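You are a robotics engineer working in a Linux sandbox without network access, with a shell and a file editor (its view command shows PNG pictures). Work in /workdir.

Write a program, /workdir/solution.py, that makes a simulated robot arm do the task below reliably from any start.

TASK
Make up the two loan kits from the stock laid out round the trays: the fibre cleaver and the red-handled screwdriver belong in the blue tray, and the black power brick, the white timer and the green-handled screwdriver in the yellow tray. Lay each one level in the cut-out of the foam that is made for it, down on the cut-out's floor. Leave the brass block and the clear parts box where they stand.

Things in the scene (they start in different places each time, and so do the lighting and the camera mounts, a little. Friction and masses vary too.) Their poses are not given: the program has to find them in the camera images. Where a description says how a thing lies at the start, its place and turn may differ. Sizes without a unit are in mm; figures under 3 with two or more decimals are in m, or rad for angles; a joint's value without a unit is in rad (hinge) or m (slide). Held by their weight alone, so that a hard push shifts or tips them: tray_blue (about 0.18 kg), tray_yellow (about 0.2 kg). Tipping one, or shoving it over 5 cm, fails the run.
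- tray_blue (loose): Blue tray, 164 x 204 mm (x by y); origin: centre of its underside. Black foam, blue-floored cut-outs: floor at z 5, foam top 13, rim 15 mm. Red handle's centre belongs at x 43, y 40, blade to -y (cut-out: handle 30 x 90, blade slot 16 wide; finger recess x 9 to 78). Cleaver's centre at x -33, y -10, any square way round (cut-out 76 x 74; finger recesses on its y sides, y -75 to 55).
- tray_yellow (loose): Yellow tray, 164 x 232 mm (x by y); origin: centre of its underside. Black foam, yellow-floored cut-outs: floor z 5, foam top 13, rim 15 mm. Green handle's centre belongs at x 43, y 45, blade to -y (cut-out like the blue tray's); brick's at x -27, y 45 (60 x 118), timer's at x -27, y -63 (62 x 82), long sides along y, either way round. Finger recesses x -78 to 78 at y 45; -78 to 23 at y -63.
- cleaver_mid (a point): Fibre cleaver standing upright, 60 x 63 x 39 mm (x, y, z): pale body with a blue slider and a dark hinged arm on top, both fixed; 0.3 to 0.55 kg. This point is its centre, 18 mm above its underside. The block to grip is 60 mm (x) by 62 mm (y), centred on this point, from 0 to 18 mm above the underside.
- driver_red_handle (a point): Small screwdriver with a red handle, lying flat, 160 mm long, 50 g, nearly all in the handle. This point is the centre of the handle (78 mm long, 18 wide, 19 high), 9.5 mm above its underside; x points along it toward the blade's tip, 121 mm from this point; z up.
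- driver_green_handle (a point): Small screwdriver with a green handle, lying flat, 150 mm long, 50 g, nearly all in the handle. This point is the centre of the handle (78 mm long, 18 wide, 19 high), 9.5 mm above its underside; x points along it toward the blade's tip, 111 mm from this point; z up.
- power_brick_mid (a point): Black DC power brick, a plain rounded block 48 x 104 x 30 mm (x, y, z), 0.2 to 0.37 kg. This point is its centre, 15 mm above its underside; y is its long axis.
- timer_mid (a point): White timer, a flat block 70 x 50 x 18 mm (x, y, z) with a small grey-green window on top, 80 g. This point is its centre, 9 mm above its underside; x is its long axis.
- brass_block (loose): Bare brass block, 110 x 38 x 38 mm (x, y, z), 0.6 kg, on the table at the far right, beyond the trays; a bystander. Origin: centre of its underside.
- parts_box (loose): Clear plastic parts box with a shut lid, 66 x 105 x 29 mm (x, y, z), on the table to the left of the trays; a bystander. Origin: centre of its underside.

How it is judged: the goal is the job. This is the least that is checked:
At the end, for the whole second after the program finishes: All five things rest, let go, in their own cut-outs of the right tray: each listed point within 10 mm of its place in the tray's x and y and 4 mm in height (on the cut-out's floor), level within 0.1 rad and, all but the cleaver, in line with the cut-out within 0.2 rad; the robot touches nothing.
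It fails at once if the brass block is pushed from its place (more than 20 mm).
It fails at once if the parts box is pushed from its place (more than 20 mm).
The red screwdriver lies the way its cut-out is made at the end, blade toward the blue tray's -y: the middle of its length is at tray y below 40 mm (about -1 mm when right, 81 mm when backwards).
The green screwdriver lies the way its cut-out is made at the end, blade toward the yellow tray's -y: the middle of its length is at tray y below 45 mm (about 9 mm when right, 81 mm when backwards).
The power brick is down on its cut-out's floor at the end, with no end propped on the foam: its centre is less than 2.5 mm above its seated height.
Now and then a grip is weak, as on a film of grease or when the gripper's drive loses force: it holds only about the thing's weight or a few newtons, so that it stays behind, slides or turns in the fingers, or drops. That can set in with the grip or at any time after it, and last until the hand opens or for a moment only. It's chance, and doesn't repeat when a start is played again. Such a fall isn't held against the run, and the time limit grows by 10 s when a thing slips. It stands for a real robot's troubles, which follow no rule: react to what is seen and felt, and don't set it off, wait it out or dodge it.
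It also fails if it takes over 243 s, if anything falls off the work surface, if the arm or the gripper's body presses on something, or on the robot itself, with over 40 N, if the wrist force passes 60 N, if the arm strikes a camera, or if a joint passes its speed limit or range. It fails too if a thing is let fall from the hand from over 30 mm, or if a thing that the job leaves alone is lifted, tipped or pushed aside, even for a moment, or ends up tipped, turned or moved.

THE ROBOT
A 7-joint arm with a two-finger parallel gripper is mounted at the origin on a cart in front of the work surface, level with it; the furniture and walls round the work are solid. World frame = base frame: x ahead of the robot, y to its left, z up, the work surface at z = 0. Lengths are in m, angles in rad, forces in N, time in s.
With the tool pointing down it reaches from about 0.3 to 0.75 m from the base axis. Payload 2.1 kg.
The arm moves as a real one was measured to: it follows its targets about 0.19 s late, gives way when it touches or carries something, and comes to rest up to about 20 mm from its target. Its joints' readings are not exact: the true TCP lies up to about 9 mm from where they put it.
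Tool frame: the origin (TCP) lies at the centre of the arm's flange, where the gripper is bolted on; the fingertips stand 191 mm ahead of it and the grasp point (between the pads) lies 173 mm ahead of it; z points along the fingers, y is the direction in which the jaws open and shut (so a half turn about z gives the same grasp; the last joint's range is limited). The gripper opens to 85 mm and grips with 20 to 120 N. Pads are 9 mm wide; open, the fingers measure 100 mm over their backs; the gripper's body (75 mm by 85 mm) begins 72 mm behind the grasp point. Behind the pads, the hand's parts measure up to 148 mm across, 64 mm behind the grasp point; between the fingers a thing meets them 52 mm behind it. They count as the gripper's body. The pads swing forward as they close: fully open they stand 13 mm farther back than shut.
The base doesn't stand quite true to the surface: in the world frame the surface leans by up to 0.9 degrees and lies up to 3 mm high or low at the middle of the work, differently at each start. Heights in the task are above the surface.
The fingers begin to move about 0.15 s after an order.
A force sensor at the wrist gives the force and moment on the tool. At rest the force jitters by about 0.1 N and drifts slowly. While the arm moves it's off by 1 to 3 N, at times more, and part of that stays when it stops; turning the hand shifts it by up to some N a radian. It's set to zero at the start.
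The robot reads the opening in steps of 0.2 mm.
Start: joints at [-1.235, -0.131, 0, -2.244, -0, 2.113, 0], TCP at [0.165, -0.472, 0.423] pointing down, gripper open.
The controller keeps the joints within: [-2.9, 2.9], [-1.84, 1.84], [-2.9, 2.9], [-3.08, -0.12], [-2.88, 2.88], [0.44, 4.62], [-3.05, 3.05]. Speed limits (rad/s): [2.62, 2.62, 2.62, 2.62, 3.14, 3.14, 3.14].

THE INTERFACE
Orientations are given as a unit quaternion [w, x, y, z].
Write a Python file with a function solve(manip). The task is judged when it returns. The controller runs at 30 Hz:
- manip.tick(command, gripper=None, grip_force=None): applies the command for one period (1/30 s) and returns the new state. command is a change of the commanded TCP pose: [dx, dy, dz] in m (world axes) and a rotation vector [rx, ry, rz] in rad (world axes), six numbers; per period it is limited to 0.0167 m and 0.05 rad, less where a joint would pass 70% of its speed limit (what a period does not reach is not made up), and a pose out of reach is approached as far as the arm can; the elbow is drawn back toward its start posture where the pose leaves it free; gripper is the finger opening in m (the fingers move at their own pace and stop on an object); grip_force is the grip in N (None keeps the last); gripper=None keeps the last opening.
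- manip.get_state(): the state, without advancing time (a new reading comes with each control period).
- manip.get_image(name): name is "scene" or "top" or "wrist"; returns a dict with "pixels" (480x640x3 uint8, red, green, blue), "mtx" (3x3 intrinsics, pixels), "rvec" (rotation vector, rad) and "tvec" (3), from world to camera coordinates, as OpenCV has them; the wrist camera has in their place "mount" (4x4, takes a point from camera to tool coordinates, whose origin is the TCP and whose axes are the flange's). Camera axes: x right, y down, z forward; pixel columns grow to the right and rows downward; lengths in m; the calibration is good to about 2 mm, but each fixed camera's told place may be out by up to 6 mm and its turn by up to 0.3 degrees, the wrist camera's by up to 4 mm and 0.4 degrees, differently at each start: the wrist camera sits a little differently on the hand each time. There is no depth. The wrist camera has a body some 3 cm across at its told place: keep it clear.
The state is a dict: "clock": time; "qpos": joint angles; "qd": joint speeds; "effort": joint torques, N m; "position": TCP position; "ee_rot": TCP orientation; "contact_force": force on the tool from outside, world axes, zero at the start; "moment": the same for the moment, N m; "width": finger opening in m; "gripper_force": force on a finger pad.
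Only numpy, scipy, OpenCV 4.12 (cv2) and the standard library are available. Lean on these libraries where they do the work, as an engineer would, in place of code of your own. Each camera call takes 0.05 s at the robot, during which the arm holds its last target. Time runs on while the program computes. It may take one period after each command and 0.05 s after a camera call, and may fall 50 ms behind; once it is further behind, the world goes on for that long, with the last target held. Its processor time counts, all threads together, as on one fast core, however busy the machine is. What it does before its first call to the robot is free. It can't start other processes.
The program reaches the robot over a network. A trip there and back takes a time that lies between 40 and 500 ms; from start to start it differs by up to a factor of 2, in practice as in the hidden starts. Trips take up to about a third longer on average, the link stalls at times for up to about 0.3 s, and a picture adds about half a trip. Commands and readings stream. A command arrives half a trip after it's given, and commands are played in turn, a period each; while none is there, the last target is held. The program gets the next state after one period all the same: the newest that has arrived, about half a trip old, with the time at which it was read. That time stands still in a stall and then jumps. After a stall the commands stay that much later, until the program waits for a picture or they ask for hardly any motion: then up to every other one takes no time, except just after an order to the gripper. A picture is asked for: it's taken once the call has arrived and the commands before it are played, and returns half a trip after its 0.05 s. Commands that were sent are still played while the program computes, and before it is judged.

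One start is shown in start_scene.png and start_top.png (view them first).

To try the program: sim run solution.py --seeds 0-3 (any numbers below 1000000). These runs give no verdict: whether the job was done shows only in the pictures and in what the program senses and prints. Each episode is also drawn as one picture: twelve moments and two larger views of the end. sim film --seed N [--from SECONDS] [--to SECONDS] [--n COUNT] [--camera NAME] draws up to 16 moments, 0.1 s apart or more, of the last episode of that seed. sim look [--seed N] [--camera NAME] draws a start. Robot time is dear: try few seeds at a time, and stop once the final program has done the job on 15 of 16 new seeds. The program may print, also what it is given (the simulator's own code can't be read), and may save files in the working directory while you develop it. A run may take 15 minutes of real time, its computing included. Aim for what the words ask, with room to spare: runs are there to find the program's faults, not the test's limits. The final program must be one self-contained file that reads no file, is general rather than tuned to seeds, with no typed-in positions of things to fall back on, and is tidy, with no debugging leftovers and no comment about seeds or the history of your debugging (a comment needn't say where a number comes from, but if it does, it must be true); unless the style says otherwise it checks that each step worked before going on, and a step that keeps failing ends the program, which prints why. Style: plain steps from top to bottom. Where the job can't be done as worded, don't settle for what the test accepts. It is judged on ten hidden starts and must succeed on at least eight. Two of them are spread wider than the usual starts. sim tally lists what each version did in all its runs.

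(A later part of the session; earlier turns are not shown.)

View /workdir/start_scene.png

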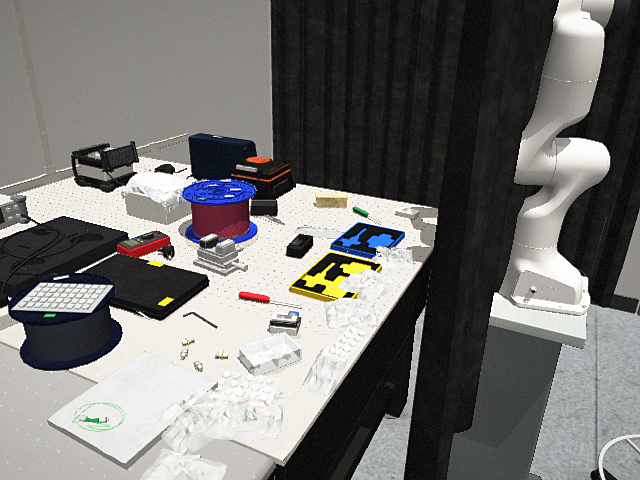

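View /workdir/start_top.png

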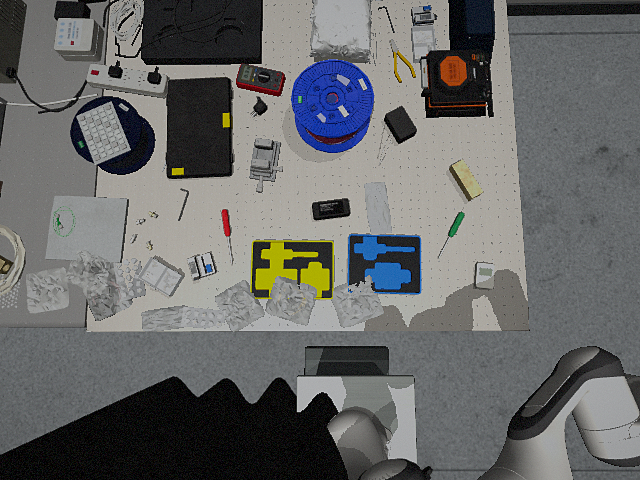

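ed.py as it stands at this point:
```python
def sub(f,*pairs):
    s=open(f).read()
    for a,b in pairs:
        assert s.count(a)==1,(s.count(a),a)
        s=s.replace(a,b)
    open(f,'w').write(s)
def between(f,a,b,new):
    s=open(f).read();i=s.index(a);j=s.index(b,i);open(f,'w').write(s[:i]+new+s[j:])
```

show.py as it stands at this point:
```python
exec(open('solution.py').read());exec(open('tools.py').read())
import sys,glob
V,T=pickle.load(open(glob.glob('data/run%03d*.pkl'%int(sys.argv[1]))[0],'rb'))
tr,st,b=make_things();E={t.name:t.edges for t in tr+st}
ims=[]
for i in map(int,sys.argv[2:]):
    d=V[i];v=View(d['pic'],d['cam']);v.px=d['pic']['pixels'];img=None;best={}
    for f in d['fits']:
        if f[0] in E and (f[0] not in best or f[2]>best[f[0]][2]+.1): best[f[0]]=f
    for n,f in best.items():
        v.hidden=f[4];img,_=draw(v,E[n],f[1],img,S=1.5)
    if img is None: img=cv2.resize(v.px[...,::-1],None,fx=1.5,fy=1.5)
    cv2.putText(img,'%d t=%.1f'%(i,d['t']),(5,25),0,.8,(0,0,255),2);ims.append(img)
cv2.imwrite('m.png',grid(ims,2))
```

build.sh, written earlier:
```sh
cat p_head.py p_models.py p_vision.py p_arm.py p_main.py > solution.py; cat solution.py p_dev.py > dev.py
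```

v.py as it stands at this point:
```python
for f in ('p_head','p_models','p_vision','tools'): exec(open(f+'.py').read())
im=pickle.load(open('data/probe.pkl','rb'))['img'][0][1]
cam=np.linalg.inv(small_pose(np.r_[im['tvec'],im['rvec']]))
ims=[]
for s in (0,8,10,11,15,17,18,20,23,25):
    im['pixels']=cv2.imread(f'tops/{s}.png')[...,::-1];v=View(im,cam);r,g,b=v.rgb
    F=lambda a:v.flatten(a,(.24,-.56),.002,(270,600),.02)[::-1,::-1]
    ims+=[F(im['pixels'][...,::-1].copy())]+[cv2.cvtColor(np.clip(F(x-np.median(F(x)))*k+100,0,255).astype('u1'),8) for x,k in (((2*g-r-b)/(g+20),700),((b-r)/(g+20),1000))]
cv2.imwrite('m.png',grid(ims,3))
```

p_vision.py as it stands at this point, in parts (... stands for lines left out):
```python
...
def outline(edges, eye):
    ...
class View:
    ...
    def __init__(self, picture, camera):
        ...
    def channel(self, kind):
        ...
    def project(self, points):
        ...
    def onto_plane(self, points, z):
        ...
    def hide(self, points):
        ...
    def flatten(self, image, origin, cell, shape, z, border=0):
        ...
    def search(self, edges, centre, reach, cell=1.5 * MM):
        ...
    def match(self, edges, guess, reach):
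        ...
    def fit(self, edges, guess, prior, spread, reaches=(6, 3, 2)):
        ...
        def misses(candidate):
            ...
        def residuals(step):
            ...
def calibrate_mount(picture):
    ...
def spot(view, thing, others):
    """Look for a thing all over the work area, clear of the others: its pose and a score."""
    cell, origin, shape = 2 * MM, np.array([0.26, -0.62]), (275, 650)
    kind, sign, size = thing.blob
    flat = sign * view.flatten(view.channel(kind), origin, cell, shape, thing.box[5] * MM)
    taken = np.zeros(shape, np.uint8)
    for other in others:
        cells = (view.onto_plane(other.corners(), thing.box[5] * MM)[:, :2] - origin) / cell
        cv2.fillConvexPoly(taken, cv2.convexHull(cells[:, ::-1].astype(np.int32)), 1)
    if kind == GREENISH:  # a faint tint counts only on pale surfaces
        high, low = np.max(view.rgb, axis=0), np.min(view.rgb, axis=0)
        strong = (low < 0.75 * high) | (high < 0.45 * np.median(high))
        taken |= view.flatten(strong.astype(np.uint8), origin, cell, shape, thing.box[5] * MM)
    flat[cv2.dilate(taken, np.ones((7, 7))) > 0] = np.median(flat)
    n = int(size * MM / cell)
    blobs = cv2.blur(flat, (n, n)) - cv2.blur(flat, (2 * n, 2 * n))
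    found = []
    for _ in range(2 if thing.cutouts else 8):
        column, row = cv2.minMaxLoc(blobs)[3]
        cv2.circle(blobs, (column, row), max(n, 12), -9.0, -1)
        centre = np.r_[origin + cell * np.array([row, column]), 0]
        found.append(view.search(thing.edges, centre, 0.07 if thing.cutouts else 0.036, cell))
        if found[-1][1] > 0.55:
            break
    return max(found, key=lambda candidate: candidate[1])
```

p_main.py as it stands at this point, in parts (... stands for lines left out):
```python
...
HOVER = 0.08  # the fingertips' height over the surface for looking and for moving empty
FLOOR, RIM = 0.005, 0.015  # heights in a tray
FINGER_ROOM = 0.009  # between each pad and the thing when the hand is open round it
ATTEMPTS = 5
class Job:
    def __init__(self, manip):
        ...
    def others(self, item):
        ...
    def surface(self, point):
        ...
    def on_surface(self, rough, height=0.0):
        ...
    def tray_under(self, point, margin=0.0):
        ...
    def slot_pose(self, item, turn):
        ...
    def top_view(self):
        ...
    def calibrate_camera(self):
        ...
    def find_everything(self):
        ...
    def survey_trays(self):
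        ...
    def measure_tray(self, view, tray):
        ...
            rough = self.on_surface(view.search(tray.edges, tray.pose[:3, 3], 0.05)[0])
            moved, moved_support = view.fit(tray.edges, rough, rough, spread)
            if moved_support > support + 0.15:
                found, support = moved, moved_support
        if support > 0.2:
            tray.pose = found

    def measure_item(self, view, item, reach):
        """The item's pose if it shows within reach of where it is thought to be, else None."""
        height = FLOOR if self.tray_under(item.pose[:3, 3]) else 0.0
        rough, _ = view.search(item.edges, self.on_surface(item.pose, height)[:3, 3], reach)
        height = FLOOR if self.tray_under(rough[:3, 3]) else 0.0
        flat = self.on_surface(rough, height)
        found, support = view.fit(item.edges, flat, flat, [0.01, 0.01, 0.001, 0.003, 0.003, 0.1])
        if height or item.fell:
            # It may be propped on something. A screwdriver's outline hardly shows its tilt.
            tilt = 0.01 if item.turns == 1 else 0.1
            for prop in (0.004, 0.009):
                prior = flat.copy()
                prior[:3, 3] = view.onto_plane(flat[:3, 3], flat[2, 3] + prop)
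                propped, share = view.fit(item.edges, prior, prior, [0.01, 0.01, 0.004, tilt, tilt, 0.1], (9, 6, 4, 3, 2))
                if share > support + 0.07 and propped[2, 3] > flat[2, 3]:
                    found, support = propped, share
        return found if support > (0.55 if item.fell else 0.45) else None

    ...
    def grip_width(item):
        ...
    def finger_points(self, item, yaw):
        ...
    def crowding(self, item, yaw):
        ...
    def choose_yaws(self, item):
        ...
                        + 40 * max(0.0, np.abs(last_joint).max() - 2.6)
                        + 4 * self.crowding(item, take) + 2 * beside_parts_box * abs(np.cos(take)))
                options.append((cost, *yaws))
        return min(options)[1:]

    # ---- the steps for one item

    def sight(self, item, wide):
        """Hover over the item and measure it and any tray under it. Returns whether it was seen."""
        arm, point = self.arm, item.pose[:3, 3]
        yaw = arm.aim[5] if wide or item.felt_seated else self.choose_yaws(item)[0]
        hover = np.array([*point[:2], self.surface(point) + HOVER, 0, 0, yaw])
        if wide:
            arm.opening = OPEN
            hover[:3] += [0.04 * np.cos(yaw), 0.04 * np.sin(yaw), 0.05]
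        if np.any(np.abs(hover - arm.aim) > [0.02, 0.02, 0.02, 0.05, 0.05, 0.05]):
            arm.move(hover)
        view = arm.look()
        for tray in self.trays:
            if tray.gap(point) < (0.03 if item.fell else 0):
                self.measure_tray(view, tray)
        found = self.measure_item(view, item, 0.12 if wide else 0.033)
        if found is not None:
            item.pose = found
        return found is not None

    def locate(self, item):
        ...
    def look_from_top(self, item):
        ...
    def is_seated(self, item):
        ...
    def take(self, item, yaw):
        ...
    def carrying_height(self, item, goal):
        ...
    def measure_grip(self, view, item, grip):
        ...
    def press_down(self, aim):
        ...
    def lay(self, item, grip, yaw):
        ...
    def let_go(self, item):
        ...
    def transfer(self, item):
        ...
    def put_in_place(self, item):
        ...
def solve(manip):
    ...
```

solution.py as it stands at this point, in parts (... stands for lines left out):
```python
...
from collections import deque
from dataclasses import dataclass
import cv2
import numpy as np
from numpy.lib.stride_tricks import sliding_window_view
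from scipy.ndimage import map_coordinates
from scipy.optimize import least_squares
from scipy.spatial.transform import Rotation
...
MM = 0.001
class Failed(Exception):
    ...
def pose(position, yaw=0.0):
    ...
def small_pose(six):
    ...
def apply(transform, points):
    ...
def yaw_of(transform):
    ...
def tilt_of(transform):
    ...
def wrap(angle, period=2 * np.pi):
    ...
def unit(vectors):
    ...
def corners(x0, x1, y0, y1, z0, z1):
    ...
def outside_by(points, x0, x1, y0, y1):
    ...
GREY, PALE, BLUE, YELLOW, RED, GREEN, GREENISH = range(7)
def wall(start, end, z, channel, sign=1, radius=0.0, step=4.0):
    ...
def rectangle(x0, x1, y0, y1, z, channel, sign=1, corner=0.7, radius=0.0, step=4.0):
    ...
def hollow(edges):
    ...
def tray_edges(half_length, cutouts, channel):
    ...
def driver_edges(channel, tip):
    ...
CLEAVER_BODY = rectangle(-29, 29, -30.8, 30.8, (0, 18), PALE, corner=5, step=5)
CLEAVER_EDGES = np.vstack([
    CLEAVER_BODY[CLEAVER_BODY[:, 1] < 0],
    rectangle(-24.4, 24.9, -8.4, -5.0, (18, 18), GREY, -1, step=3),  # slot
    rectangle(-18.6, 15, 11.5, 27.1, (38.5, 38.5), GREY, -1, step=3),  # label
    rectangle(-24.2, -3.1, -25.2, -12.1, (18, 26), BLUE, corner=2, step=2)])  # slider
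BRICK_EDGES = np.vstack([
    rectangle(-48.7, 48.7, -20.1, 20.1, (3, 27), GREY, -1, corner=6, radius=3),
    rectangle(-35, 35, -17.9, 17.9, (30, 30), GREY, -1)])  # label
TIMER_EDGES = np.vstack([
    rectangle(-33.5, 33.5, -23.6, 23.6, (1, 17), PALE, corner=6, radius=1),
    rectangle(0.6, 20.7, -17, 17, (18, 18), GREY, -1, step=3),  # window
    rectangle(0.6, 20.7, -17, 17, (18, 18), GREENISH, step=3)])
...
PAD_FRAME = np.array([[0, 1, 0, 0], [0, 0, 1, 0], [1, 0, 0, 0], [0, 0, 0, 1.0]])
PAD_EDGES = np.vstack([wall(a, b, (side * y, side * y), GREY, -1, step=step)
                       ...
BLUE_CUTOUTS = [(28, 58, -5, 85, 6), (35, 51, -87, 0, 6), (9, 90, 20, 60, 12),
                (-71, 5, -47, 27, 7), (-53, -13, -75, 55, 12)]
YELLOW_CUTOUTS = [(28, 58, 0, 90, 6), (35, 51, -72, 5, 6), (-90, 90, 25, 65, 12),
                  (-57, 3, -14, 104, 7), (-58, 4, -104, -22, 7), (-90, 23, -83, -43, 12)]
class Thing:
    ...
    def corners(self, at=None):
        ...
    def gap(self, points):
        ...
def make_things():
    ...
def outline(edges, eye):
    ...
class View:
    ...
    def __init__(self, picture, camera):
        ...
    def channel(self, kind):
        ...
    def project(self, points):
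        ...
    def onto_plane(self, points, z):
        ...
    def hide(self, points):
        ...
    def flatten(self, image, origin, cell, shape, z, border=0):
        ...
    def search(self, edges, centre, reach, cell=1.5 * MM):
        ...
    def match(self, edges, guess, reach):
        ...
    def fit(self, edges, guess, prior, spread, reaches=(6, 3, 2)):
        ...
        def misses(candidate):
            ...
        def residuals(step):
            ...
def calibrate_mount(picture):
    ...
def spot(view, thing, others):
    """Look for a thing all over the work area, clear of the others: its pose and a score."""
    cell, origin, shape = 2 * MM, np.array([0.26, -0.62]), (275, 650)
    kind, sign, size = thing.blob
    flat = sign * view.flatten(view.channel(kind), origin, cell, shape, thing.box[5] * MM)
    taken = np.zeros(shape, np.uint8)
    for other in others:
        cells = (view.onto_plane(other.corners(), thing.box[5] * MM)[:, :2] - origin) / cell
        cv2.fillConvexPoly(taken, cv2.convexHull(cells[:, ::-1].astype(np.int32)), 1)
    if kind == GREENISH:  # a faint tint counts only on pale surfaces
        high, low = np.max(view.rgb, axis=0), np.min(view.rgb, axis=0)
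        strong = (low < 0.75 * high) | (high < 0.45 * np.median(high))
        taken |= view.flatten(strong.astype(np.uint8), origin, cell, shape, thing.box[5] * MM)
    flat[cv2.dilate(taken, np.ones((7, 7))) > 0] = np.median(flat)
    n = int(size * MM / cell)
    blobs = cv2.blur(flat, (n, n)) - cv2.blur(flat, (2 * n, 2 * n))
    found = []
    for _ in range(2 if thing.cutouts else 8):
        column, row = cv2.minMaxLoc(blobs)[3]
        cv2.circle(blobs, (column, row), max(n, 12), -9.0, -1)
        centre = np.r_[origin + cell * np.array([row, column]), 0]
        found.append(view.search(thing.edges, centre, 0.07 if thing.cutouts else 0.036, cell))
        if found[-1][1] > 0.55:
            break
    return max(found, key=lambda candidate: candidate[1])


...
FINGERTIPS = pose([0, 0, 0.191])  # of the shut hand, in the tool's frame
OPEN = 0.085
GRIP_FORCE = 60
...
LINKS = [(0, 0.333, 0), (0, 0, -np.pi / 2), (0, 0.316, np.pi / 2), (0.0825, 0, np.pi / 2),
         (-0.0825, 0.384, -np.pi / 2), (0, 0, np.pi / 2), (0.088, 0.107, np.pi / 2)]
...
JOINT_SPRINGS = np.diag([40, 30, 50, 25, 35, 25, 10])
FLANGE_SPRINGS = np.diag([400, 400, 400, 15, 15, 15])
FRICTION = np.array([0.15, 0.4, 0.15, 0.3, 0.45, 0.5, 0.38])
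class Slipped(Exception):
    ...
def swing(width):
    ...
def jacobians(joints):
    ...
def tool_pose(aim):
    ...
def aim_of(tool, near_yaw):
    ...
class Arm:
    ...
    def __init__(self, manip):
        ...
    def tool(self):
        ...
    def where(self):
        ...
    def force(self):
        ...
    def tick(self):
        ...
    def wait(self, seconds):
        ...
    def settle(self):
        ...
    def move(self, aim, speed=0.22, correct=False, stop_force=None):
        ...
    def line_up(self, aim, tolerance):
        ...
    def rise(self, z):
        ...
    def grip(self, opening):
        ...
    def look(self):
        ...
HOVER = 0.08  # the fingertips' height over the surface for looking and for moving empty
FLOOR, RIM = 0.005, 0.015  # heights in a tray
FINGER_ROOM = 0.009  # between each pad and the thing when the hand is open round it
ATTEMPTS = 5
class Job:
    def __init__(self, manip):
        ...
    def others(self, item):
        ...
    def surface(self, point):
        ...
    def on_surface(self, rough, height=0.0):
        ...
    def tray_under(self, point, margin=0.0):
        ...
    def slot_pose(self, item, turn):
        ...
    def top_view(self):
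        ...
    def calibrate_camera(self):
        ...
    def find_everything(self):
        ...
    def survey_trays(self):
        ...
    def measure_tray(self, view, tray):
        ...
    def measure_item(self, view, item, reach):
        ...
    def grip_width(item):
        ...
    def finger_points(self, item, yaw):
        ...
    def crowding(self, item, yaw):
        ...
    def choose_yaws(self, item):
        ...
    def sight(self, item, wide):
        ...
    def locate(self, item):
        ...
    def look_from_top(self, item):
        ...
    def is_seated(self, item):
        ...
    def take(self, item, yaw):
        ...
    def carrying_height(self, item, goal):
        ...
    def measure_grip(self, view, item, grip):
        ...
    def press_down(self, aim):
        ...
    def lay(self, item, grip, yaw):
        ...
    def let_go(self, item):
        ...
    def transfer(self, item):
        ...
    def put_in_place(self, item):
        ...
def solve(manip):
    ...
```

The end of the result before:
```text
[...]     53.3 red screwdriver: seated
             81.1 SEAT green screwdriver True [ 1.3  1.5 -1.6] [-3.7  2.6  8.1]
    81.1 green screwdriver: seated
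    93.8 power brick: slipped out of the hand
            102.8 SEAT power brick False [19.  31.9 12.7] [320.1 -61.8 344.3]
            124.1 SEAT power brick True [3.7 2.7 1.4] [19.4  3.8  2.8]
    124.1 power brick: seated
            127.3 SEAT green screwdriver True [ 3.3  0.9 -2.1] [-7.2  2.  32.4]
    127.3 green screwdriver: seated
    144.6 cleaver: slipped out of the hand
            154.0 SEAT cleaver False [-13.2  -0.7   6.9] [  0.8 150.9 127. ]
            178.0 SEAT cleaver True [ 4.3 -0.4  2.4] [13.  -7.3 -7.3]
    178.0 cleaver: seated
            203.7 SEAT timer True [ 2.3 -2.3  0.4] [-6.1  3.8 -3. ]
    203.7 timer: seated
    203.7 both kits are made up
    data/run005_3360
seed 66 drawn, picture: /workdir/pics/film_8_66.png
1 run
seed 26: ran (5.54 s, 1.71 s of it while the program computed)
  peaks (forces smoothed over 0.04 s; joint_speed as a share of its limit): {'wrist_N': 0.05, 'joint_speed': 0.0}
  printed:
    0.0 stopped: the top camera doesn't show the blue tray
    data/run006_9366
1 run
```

```bash
cd /workdir; cat > t5.py <<'E'
exec(open('solution.py').read());exec(open('tools.py').read())
import glob
V,T=pickle.load(open(glob.glob('data/run006*.pkl')[0],'rb'))
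d=V[0];v=View(d['pic'],d['cam']);tr,st,b=make_things()
o=v.search
def s(e,c,r,cell): x=o(e,c,r,cell);print(c*1e3,x[0][:3,3]*1e3,yaw_of(x[0]),x[1]);return x
v.search=s;spot(v,tr[0],[])
cv2.imwrite('m.png',cv2.resize(d['pic']['pixels'][100:350,100:550,::-1],None,fx=3,fy=3))
E
python3 t5.py
```

View /workdir/m.png

```text
[770.  60.   0.] [824.  56.   0.] 3.108903259472136 0.11683863
[808. 678.   0.] [858. 720.   0.] -1.1573082367447363 0.16823958
```

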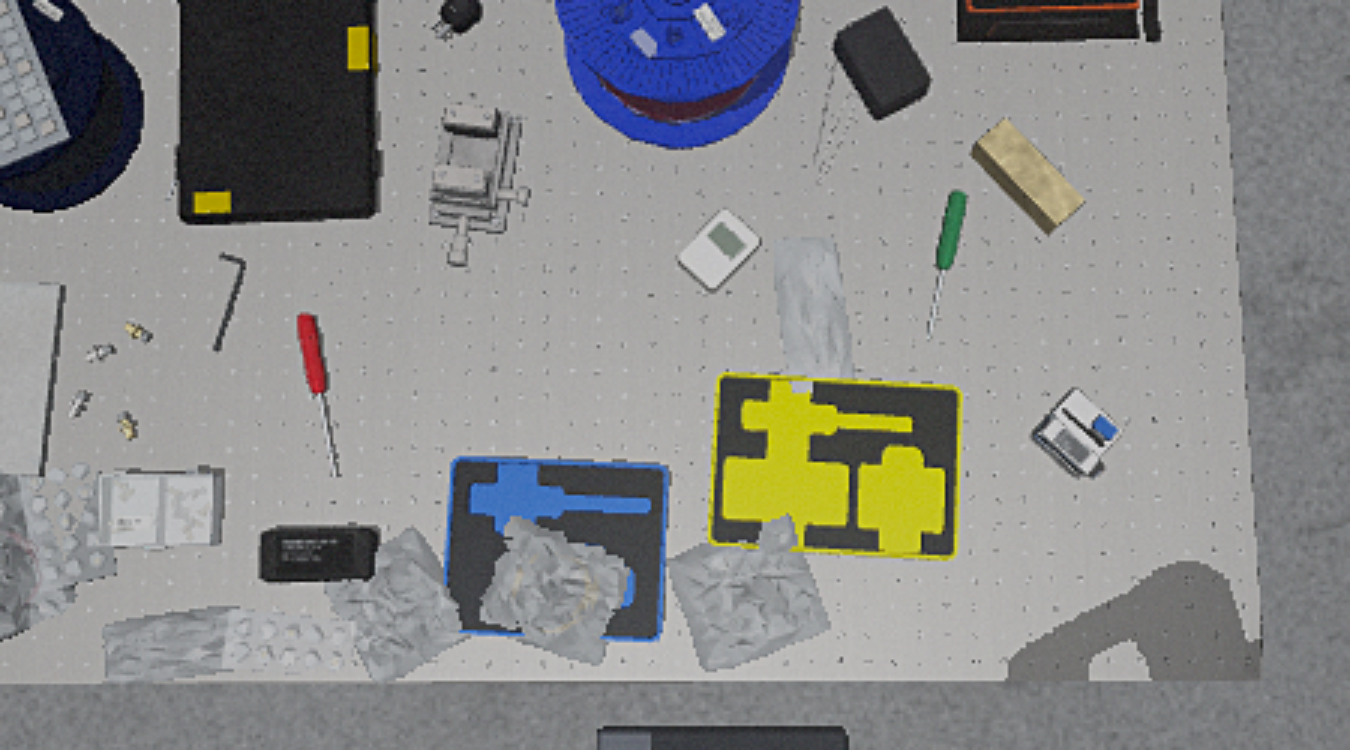

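```bash
cd /workdir; python3 - <<'E'
from ed import *
sub('p_vision.py',("    flat[cv2.dilate(taken, np.ones((7, 7))) > 0] = np.median(flat)\n","    flat = np.where(cv2.dilate(taken, np.ones((7, 7))), 0, flat - np.median(flat))\n"),
("    blobs = cv2.blur(flat, (n, n)) - cv2.blur(flat, (2 * n, 2 * n))\n","    middle, surround = (cv2.blur(flat, (k, k), borderType=cv2.BORDER_CONSTANT) for k in (n, 2 * n))\n    blobs = middle - surround\n"),
("range(2 if thing.cutouts else 8)","range(8)"),("0.07 if thing","0.09 if thing"),("> 0.55:","> (0.4 if thing.cutouts else 0.55):"))
E
sh build.sh
cat > t6.py <<'E'
exec(open('solution.py').read().replace("> (0.4 if thing.cutouts else 0.55):","> (0.4 if thing.cutouts else 2):").replace("    return max(found, key","    ALL.append(found)\n    return max(found, key").replace("np.array([0.26, -0.62]), (275, 650)","np.array([0.24, -0.64]), (310, 680)"));exec(open('tools.py').read())
from multiprocessing import Pool
np.set_printoptions(precision=2)
im=pickle.load(open('data/probe.pkl','rb'))['img'][0][1]
cam=np.linalg.inv(small_pose(np.r_[im['tvec'],im['rvec']]))
ALL=[]
def f(s):
    im['pixels']=cv2.imread(f'tops/{s}.png')[...,::-1];v=View(im,cam);tr,st,b=make_things();done=[];o=[]
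    for th in tr+[b]+st:
        th.pose,x=spot(v,th,done);done.append(th);F=ALL[-1]
        same=[np.linalg.norm(p[:2,3]-th.pose[:2,3])<.03 for p,_ in F]
        o.append([x,max([0]+[y for (p,y),m in zip(F,same) if not m]),same.index(True),yaw_of(th.pose)])
    return o
A=np.array(Pool(4).map(f,range(100)))
print('min best',A[...,0].min(0));print('max false',A[...,1].max(0));print('min margin',(A[...,0]-A[...,1]).min(0),(A[...,0]-A[...,1]).argmin(0));print('worst rank',A[...,2].max(0),A[...,2].argmax(0))
print('yaw range',np.abs(wrap(A[...,3]-[0,0,0,np.pi,np.pi,0,0,0])).max(0))
E
python3 t6.py; python3 show.py 5 $(grep -A12 "slipped" data/run005*.log | grep -o " v[0-9]* " | tr -d ' v' | uniq | head -6); grep -v "fit v.*tray\|search" data/run005*.log | awk '$1>90 && $1<126'
```

View /workdir/m.png

```text
min best [0.46 0.5  0.48 0.62 0.51 0.54 0.25 0.4 ]
max false [0.15 0.   0.43 0.38 0.21 0.5  0.34 0.29]
min margin [0.32 0.5  0.18 0.28 0.36 0.16 0.04 0.12] [26 19  6 73 21 46 86 61]
worst rank [1. 0. 2. 0. 0. 7. 5. 0.] [ 4  0  4  0  0 46  7  0]
yaw range [0.13 0.14 2.93 0.73 0.66 2.18 0.85 0.85]
  91.5 move [714.4  79.6  54.2] 1.77   left [-2.2 -0.5  7.2 -1.4  1.2 -0.3] F [ 1.2 -1.1 -2.7] w 45.8 g 64
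  92.7 INJECT ('power brick', 0.07, 8)
  93.8 >> power brick: slipped out of the hand
  95.2 grip 0.066 66.0 g 0 off [ -4.   -0.8  -5.5 -11.4  -6.5  -9. ] F [ 1.2 -1.7 -0.1]
  96.9 move [443.4 179.7  82.9] 1.57   left [ -4.2  -0.7  -6.5 -13.6   3.6  -9.8] F [ 0.9 -1.5 -0.1] w 66.0 g 0
  98.8 move [466.3 217.6 133.1] 1.57   left [ -2.1   1.   -6.7 -16.8   4.6  -9. ] F [ 1.1 -1.7 -0.2] w 85.0 g 0
  99.8   fit v13 power brick sup 0.42 [469.  162.6   9.3] d [-1.5  0.3  1.3] [4.2 0.6 6.3]
  99.8   fit v13 power brick sup 0.98 [476.1 161.2  22.1] d [ 1.9  7.2 10.1] [ 297.8 -145.4    3.3]
  99.8   fit v13 power brick sup 0.98 [476.1 161.2  22.2] d [1.7 7.7 5.1] [ 297.7 -145.5    3.3]
 101.9 move [476.1 161.2  83.1] 1.89   left [ -0.8  -1.8  -8.1 -10.7  -6.2   1.4] F [ 1.3 -1.3  0.3] w 85.0 g 0
 102.8   fit v14 power brick sup 0.41 [465.3 166.3   8.1] d [-0.7 -0.1  0.1] [ 0.7 -0.6 -4.2]
 102.8   fit v14 power brick sup 0.94 [474.6 161.4  21.3] d [5.6 7.4 9.2] [ 305.  -119.     5.3]
 102.8   fit v14 power brick sup 0.94 [474.6 161.3  21.5] d [4.1 7.7 4.4] [ 304.9 -120.7    5.1]
 102.8 SEAT power brick False [19.  31.9 12.7] [320.1 -61.8 344.3]
 104.5 move [474.6 161.4  61.3] 1.90 C left [ 1.   1.3  1.3 -4.1 -2.1  1.7] F [ 1.5 -1.3  0.4] w 66.0 g 0
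 106.5 move [474.6 161.4  22.7] 1.90 C left [ 0.   1.9 -2.3  1.2  3.2 -5.4] F [ 1.3 -1.6  0.4] w 66.0 g 0
 107.6 grip 0.0 49.1 g 60 off [-0.8  1.5 -3.3  0.2  6.1 -5.8] F [ 1.4 -1.7  1.6]
 109.3 move [474.6 161.4  52.7] 1.90   left [ 0.8  0.7  5.9 -0.5  1.6 -6.9] F [ 1.4 -1.3 -2.9] w 48.9 g 59
 111.1 move [442.8 178.4  55.7] 1.57 C left [-1.7 -0.5  0.1  7.9 -9.4 -6.3] F [ 1.5 -1.8 -2.9] w 48.9 g 59
 112.0   fit v15 power brick sup 0.37 [443.  181.7  49.3] d [-0.7 -1.6 -1.8] [  9.2   2.6 -11.8]
 112.0   fit v15 power brick sup 0.36 [443.  181.7  49.2] d [-0.8 -1.5 -1.9] [  9.2   1.7 -12.1]
 112.0   fit v15 power brick sup 0.33 [442.3 180.   53.6] d [ 0.9 -2.2  2.5] [ 0.5 -1.2 22.7]
 112.0   fit v15 power brick sup 0.82 [450.4 181.   50.3] d [0.5 5.9 3.2] [332.1 -26.7 -16.9]
 112.0   fit v15 power brick sup 0.56 [451.4 178.   45.8] d [-0.7  6.8 -0.9] [307.1  36.9 -78.7]
 112.0   fit v15 power brick sup 0.59 [446.2 183.4  49.7] d [1.4 1.7 1.7] [186.5 -88.4  37.3]
 112.0   fit v15 power brick sup 0.79 [449.6 181.   49.8] d [0.9 5.1 6.6] [299.3 -29.8 -16.4]
 112.0   fit v15 power brick sup 0.48 [448.2 180.8  40.5] d [-3.3  3.6 -1.5] [155.4 112.3 -60.6]
 112.0   fit v15 power brick sup 0.61 [446.1 183.4  49.7] d [0.8 1.6 5.6] [181.2 -86.9  37.1]
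 112.0   fit v15 power brick sup 0.52 [449.3 181.6  42.7] d [0.7 4.7 3.5] [222.2 -87.9 -29.4]
 112.0   fit v15 power brick sup 0.40 [445.9 178.3  38.5] d [-0.   1.3 -0.3] [144.3 -15.8   4.5]
 112.0   fit v15 power brick sup 0.29 [445.7 185.4  40.7] d [0.5 1.1 0.4] [ 97.4 -91.6 -14. ]
 114.1 move [438.7 180.2  36.3] 1.55 C left [ 1.6  3.3 -0.6 12.2 27.4 27.4] F [ 1.4 -1.7 -3.1] w 48.9 g 59
 115.8 move [438.7 180.2  34.3] 1.55 C left [ 0.6 -0.9 -1.8 -5.   3.3  6.9] F [ 1.4 -1.9 -3.1] w 48.9 g 59
 117.8 move [438.7 180.2   9.3] 1.55 C left [ 2.1 -0.7 -6.7 -4.1 -7.1  4.4] F [ 0.6 -2.1  0.4] w 48.9 g 60
 117.8 PRESS above 1.7
 119.0 grip 0.066 66.0 g 0 off [ 0.8 -2.  -6.4 -7.6 -5.6  4.3] F [ 1.4 -1.9 -0.3]
 120.9 move [438.7 180.2  82.9] 1.55   left [ -2.   -7.1  -3.5 -16.2  -4.7  -9.8] F [ 1.7 -1.9 -0.4] w 66.0 g 0
 123.1 move [435.2 183.3  82.9] 1.55   left [ -4.9  -4.1  -2.6 -12.1 -22.6 -24.5] F [ 1.2 -1.4  0.1] w 66.0 g 0
 124.1   fit v16 power brick sup 0.94 [440.6 185.7   9.3] d [-0.5  0.6  1.4] [ 8.1  3.6 -8.7]
 124.1   fit v16 power brick sup 0.98 [440.1 185.1  10.2] d [ 0.1  0.7 -1.7] [27.7 20.4 -9. ]
 124.1   fit v16 power brick sup 0.98 [440.1 185.1  10.3] d [ 1.7  0.3 -6.7] [27.5 20.9 -8.9]
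 124.1 SEAT power brick True [3.7 2.7 1.4] [19.4  3.8  2.8]
 124.1 >> power brick: seated
```

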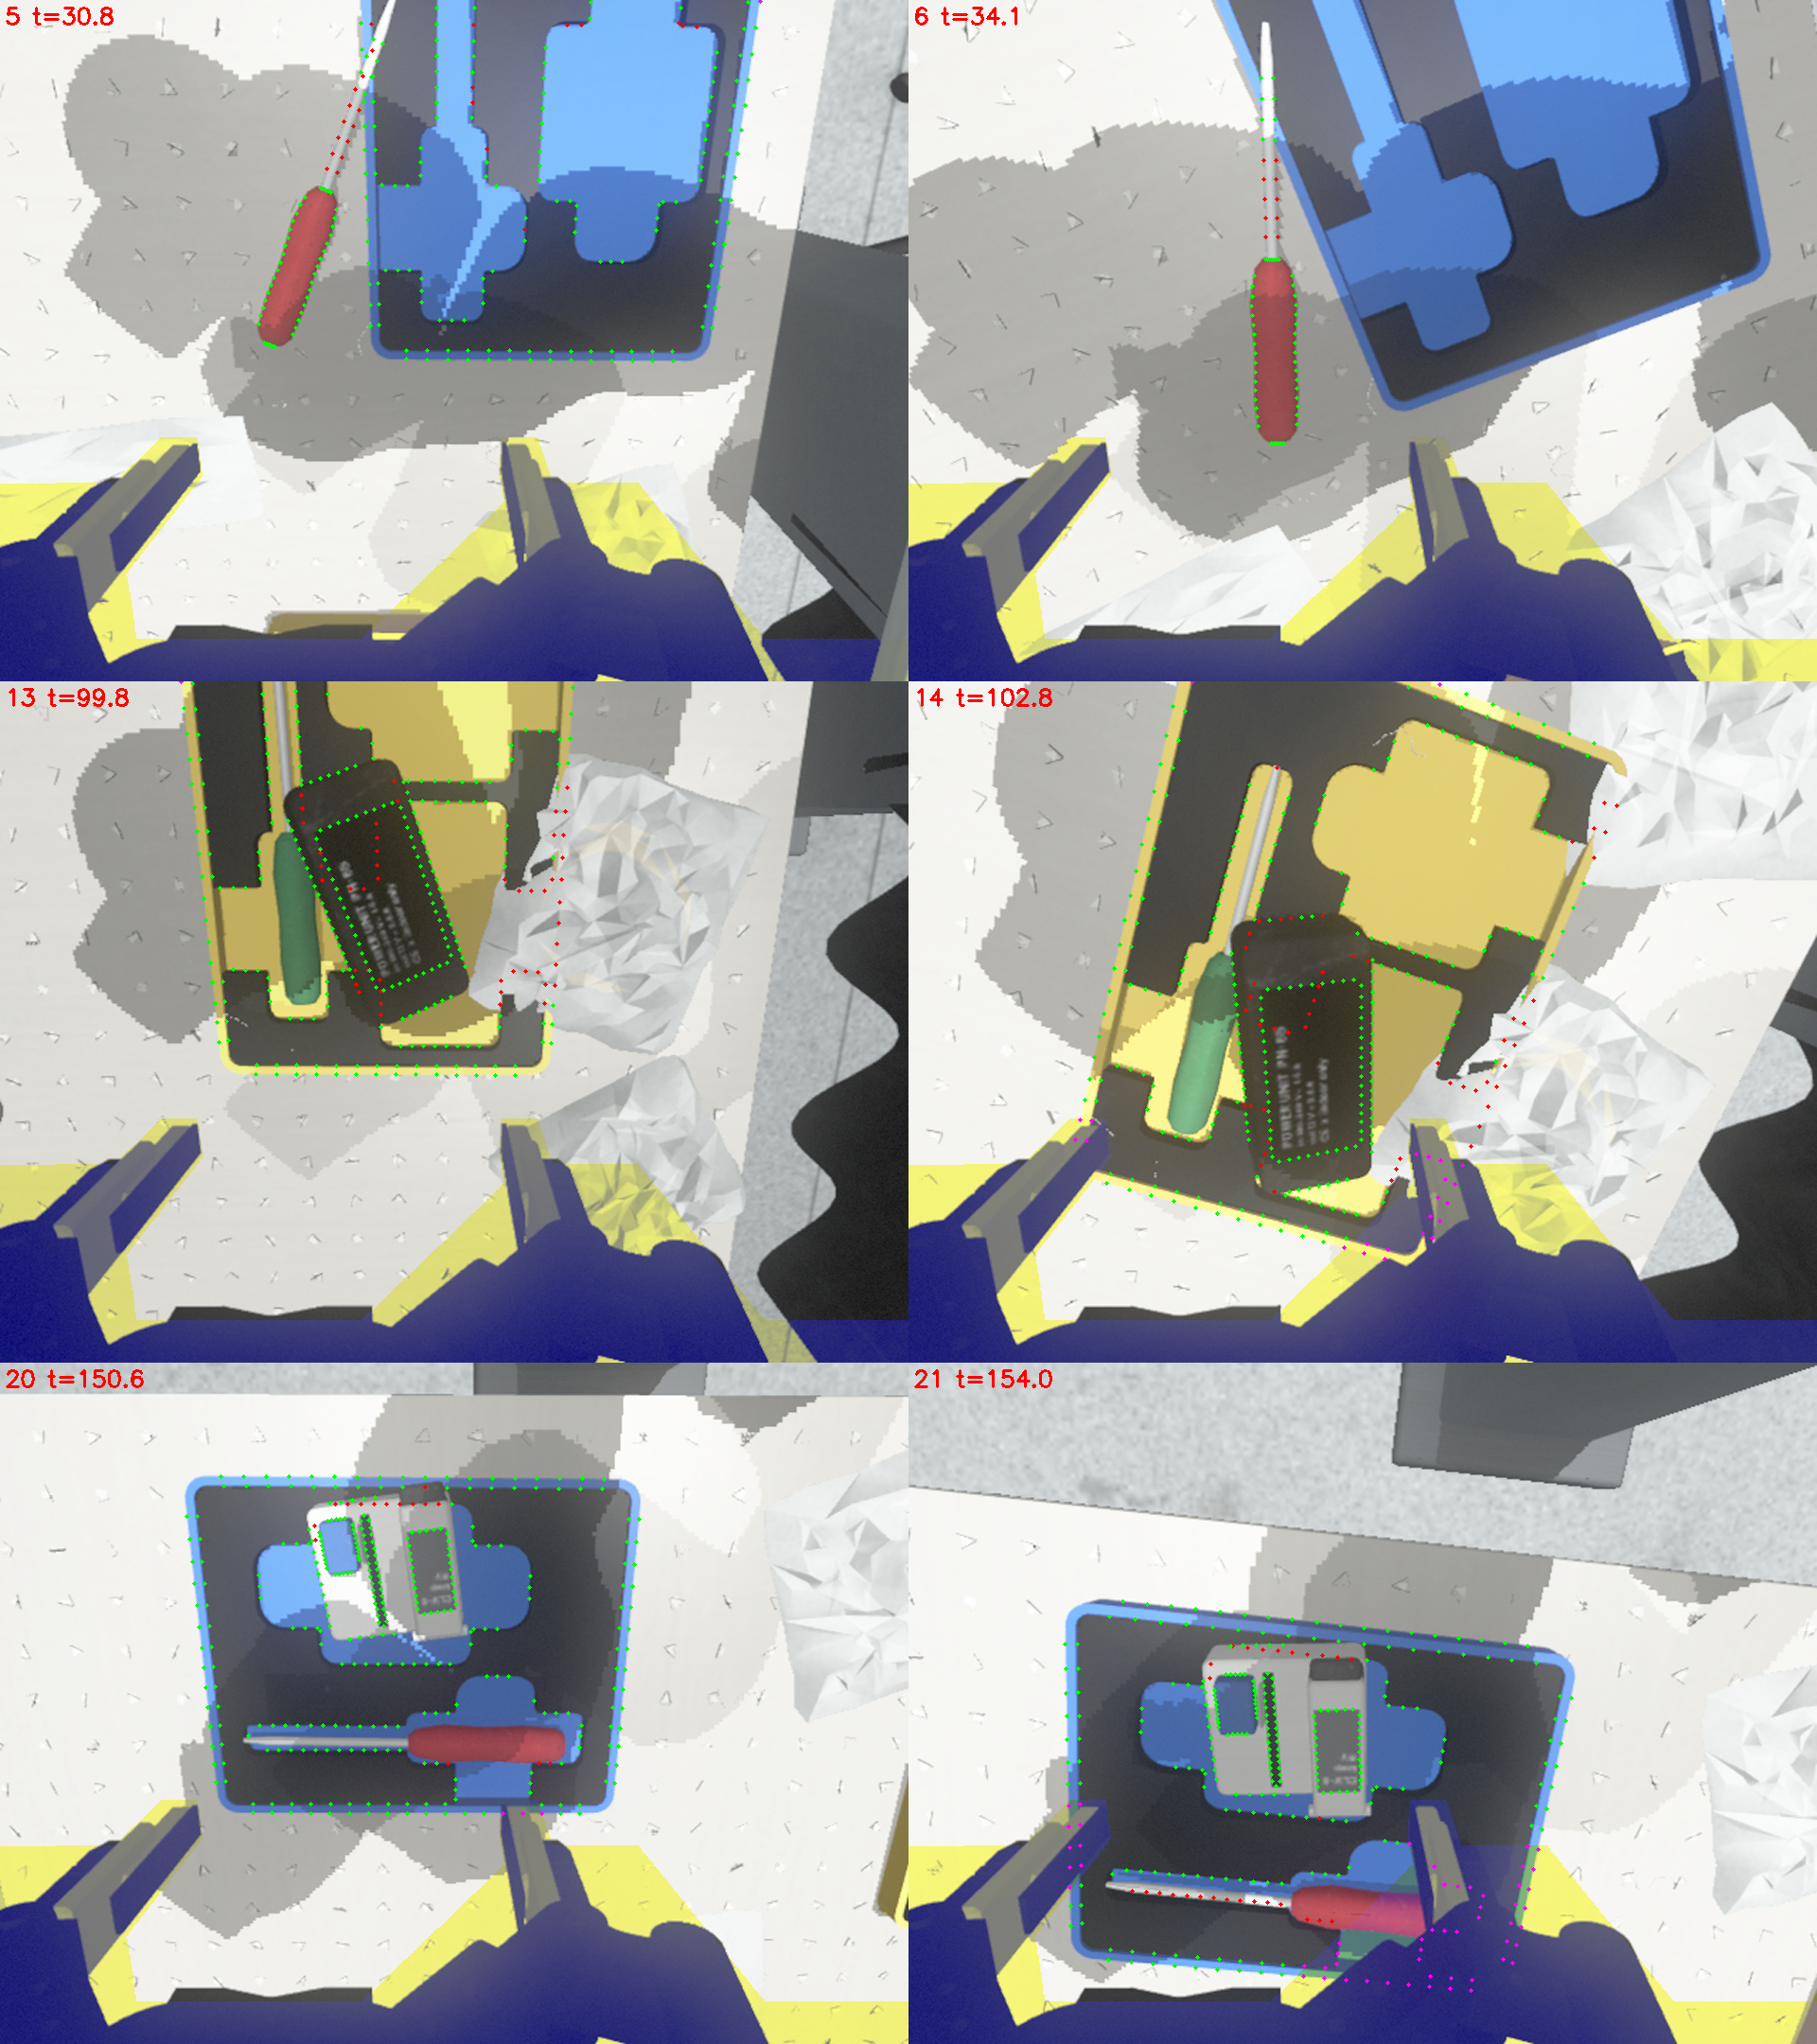

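```bash
cd /workdir; python3 - <<'E'
from ed import *
sub('p_vision.py',("    blobs = middle - surround\n","""    blobs = middle - surround
    if thing.tray:  # stock lies within the arm's reach
        blobs[np.hypot(*(np.indices(shape) * cell + origin[:, None, None])) > 0.79] = -9.0
"""),("else 0.55):","else 0.6):"))
E
sh build.sh; for s in $(seq 100 159); do f=$(sim look --seed $s --camera top | awk '{print $2}'); mv $f tops/$s.png; done
sed -i 's/else 0.55):/else 0.6):/; s/range(100)/range(160)/; s/yaw_of(th.pose)\])/yaw_of(th.pose),*th.pose[:2,3]])/' t6.py; cat >> t6.py <<'E'
print('max r',np.hypot(A[...,4],A[...,5]).max(0))
ims=[]
for k in (6,7):
  for s in np.argsort(A[:,k,0]-A[:,k,1])[:8]:
    print(k,s,A[s,k]);im['pixels']=cv2.imread(f'tops/{s}.png');v=View(im,cam);u=v.project(np.r_[A[s,k,4:6],.02]).astype(int)
    ims.append(cv2.resize(im['pixels'][u[1]-30:u[1]+30,u[0]-30:u[0]+30],(360,360),interpolation=cv2.INTER_CUBIC))
cv2.imwrite('m.png',grid(ims,4))
E
python3 t6.py
```

View /workdir/m.png

```text
min best [0.43 0.5  0.48 0.6  0.51 0.54 0.38 0.4 ]
max false [0.15 0.   0.43 0.36 0.22 0.46 0.36 0.4 ]
min margin [0.32 0.5  0.18 0.33 0.37 0.17 0.1  0.03] [ 26  19   6 124  21 115 117 114]
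worst rank [1. 0. 2. 0. 0. 0. 0. 0.] [4 0 4 0 0 0 0 0]
yaw range [0.13 0.14 2.93 0.73 0.66 2.25 0.85 0.9 ]
max r [0.63 0.61 0.88 0.75 0.76 0.74 0.74 0.75]
6 117 [ 0.38  0.28  0.   -0.62  0.41  0.33]
6 108 [ 0.41  0.3   0.   -0.2   0.38  0.32]
6 24 [0.48 0.36 0.   0.57 0.38 0.39]
6 82 [ 0.49  0.32  0.    0.43  0.57 -0.37]
6 120 [ 0.53  0.36  0.   -0.34  0.74  0.03]
6 155 [0.51 0.34 0.   0.64 0.64 0.07]
6 86 [0.4  0.21 0.   0.22 0.39 0.37]
6 145 [ 0.52  0.33  0.   -0.34  0.44  0.41]
7 114 [ 0.42  0.4   0.   -0.2   0.46  0.4 ]
7 32 [0.41 0.29 0.   0.29 0.5  0.45]
7 9 [ 0.45  0.33  0.   -0.27  0.57  0.4 ]
7 116 [0.48 0.33 0.   0.29 0.69 0.02]
7 5 [0.44 0.28 0.   0.29 0.62 0.09]
7 100 [0.46 0.29 0.   0.57 0.66 0.02]
7 155 [0.45 0.29 0.   0.29 0.61 0.39]
7 51 [0.48 0.3  0.   0.5  0.4  0.43]
```

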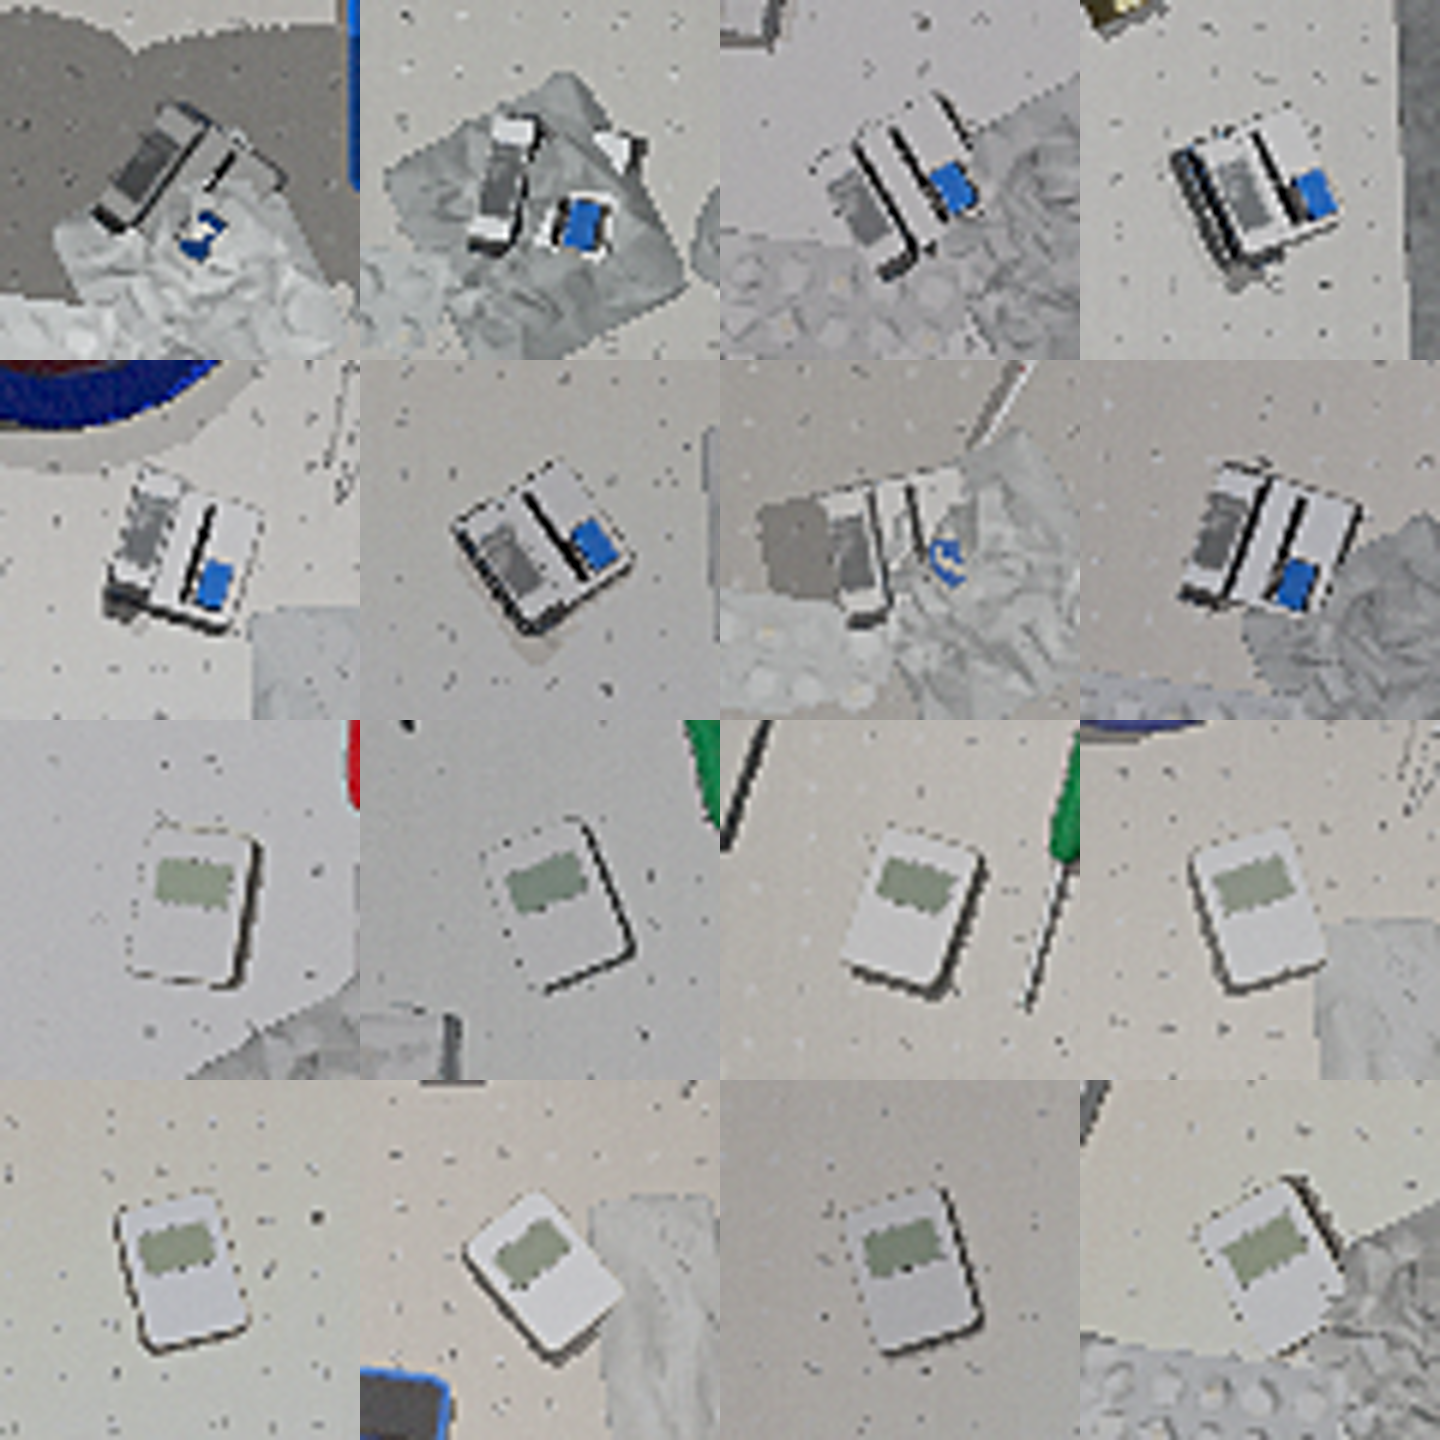

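```bash
cd /workdir; python3 - <<'E'
from ed import *
between('p_vision.py',"    found = []\n","\n\n" ,"""    best = None, 0.0
    for rank in range(6):
        column, row = cv2.minMaxLoc(blobs)[3]
        cv2.circle(blobs, (column, row), max(n, 12), -9.0, -1)
        centre = np.r_[origin + cell * np.array([row, column]), 0]
        found, score = view.search(thing.edges, centre, 0.09 if thing.cutouts else 0.036, cell)
        best = max(best, (found, score - 0.02 * rank), key=lambda candidate: candidate[1])
        if score > (0.4 if thing.cutouts else 0.55):
            break
    return best""")
sub('p_main.py',("def measure_item(self, view, item, reach):","def measure_item(self, view, item, wide):"),
("if it shows within reach of where","if it shows near where"),("[:3, 3], reach)","[:3, 3], 0.12 if wide else 0.033)"),
("(0.55 if item.fell else 0.45)","(0.55 if wide or item.felt_seated else 0.35)"),("item, 0.12 if wide else 0.033)","item, wide)"))
E
sh build.sh; for s in 26 108 120 61; do sim run dev.py --seeds $s > out$s.txt 2>&1 & done; wait; cat out26.txt out108.txt out120.txt out61.txt
```

```text
seed 26: ran (180.37 s, 5.47 s of it while the program computed)
  peaks (forces smoothed over 0.04 s; joint_speed as a share of its limit): {'wrist_N': 11.43, 'joint_speed': 0.41}
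  printed:
             39.2 SEAT red screwdriver True [ 1.   1.8 -1.8] [-14.5   0.7  -3.8]
    39.2 red screwdriver: seated
             79.3 SEAT green screwdriver False [ 3.6 -2.8  1.6] [  -21.5    23.2 -3120.9]
             99.2 SEAT green screwdriver True [2.8 1.1 0.2] [7.8 7.2 9.7]
    99.2 green screwdriver: seated
            125.4 SEAT power brick True [-0.2 -0.9  0.8] [13.7 -0.   2.7]
    125.4 power brick: seated
            153.8 SEAT cleaver True [ 3.3 -3.6  1.5] [2.5 0.  6.3]
    153.8 cleaver: seated
            178.4 SEAT timer True [ 0.8 -3.2  0.5] [-5.1  9.  -2.2]
    178.4 timer: seated
    178.4 both kits are made up
    data/run010_9366
seed 26 drawn, picture: /workdir/pics/film_12_26.png
1 run
seed 108: ran (126.41 s, 4.2 s of it while the program computed)
  peaks (forces smoothed over 0.04 s; joint_speed as a share of its limit): {'wrist_N': 13.43, 'joint_speed': 0.46}
  printed:
             34.7 SEAT red screwdriver True [ 0.5  1.4 -0.7] [-0.9  4.5 -4.8]
    34.7 red screwdriver: seated
             58.3 SEAT green screwdriver True [ 1.7  0.7 -0.7] [9.1 4.7 1.6]
    58.3 green screwdriver: seated
             79.2 SEAT power brick True [ 1.5 -0.1  1.4] [-31.5 -27.4  -1.7]
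    79.2 power brick: seated
            104.4 SEAT cleaver True [4.  2.8 1.2] [-1.7  5.1 -5.5]
    104.4 cleaver: seated
            124.1 SEAT timer True [ 1.5 -3.4 -0.1] [-2.5  1.4  7. ]
    124.1 timer: seated
    124.1 both kits are made up
    data/run007_485
seed 108 drawn, picture: /workdir/pics/film_13_108.png
1 run
seed 120: ran (128.35 s, 3.86 s of it while the program computed)
  peaks (forces smoothed over 0.04 s; joint_speed as a share of its limit): {'wrist_N': 10.63, 'joint_speed': 0.47}
  printed:
             34.6 SEAT red screwdriver True [-0.1  1.8 -0.7] [2.  2.5 9.4]
    34.6 red screwdriver: seated
             58.7 SEAT green screwdriver True [ 0.3  1.4 -0.8] [  3.4  10.  -10.9]
    58.7 green screwdriver: seated
             82.5 SEAT power brick True [-0.4  1.2  1.4] [ -9.8   7.1 -15.8]
    82.5 power brick: seated
            105.5 SEAT cleaver True [ 0.2 -3.6  1.8] [3.9 1.4 1.2]
    105.5 cleaver: seated
            126.7 SEAT timer True [ 0.5 -3.   0.1] [-5.6  4.3 -7.1]
    126.7 timer: seated
    126.7 both kits are made up
    data/run008_4988
seed 120 drawn, picture: /workdir/pics/film_11_120.png
1 run
seed 61: ran (173.07 s, 5.08 s of it while the program computed)
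  peaks (forces smoothed over 0.04 s; joint_speed as a share of its limit): {'wrist_N': 14.0, 'joint_speed': 0.53}
  printed:
             38.2 SEAT red screwdriver True [ 2.2  0.7 -1.1] [ 9.6  9.1 -4.2]
    38.2 red screwdriver: seated
             64.9 SEAT green screwdriver True [ 1.4  1.3 -0.9] [0.4 1.2 8.8]
    64.9 green screwdriver: seated
    76.0 power brick: slipped out of the hand
            105.7 SEAT power brick True [ 0.3  1.5 -0.3] [-3.8  4.4 -1.5]
    105.7 power brick: seated
    116.0 cleaver: the grip failed
            145.9 SEAT cleaver True [ 0.8 -2.6  2.2] [  6.8  -4.7 -12.8]
    145.9 cleaver: seated
            171.1 SEAT timer True [ 2.  -1.5 -0.6] [-14.3   4.1  -1.5]
    171.1 timer: seated
    171.1 both kits are made up
    data/run009_8308
seed 61 drawn, picture: /workdir/pics/film_10_61.png
1 run
```

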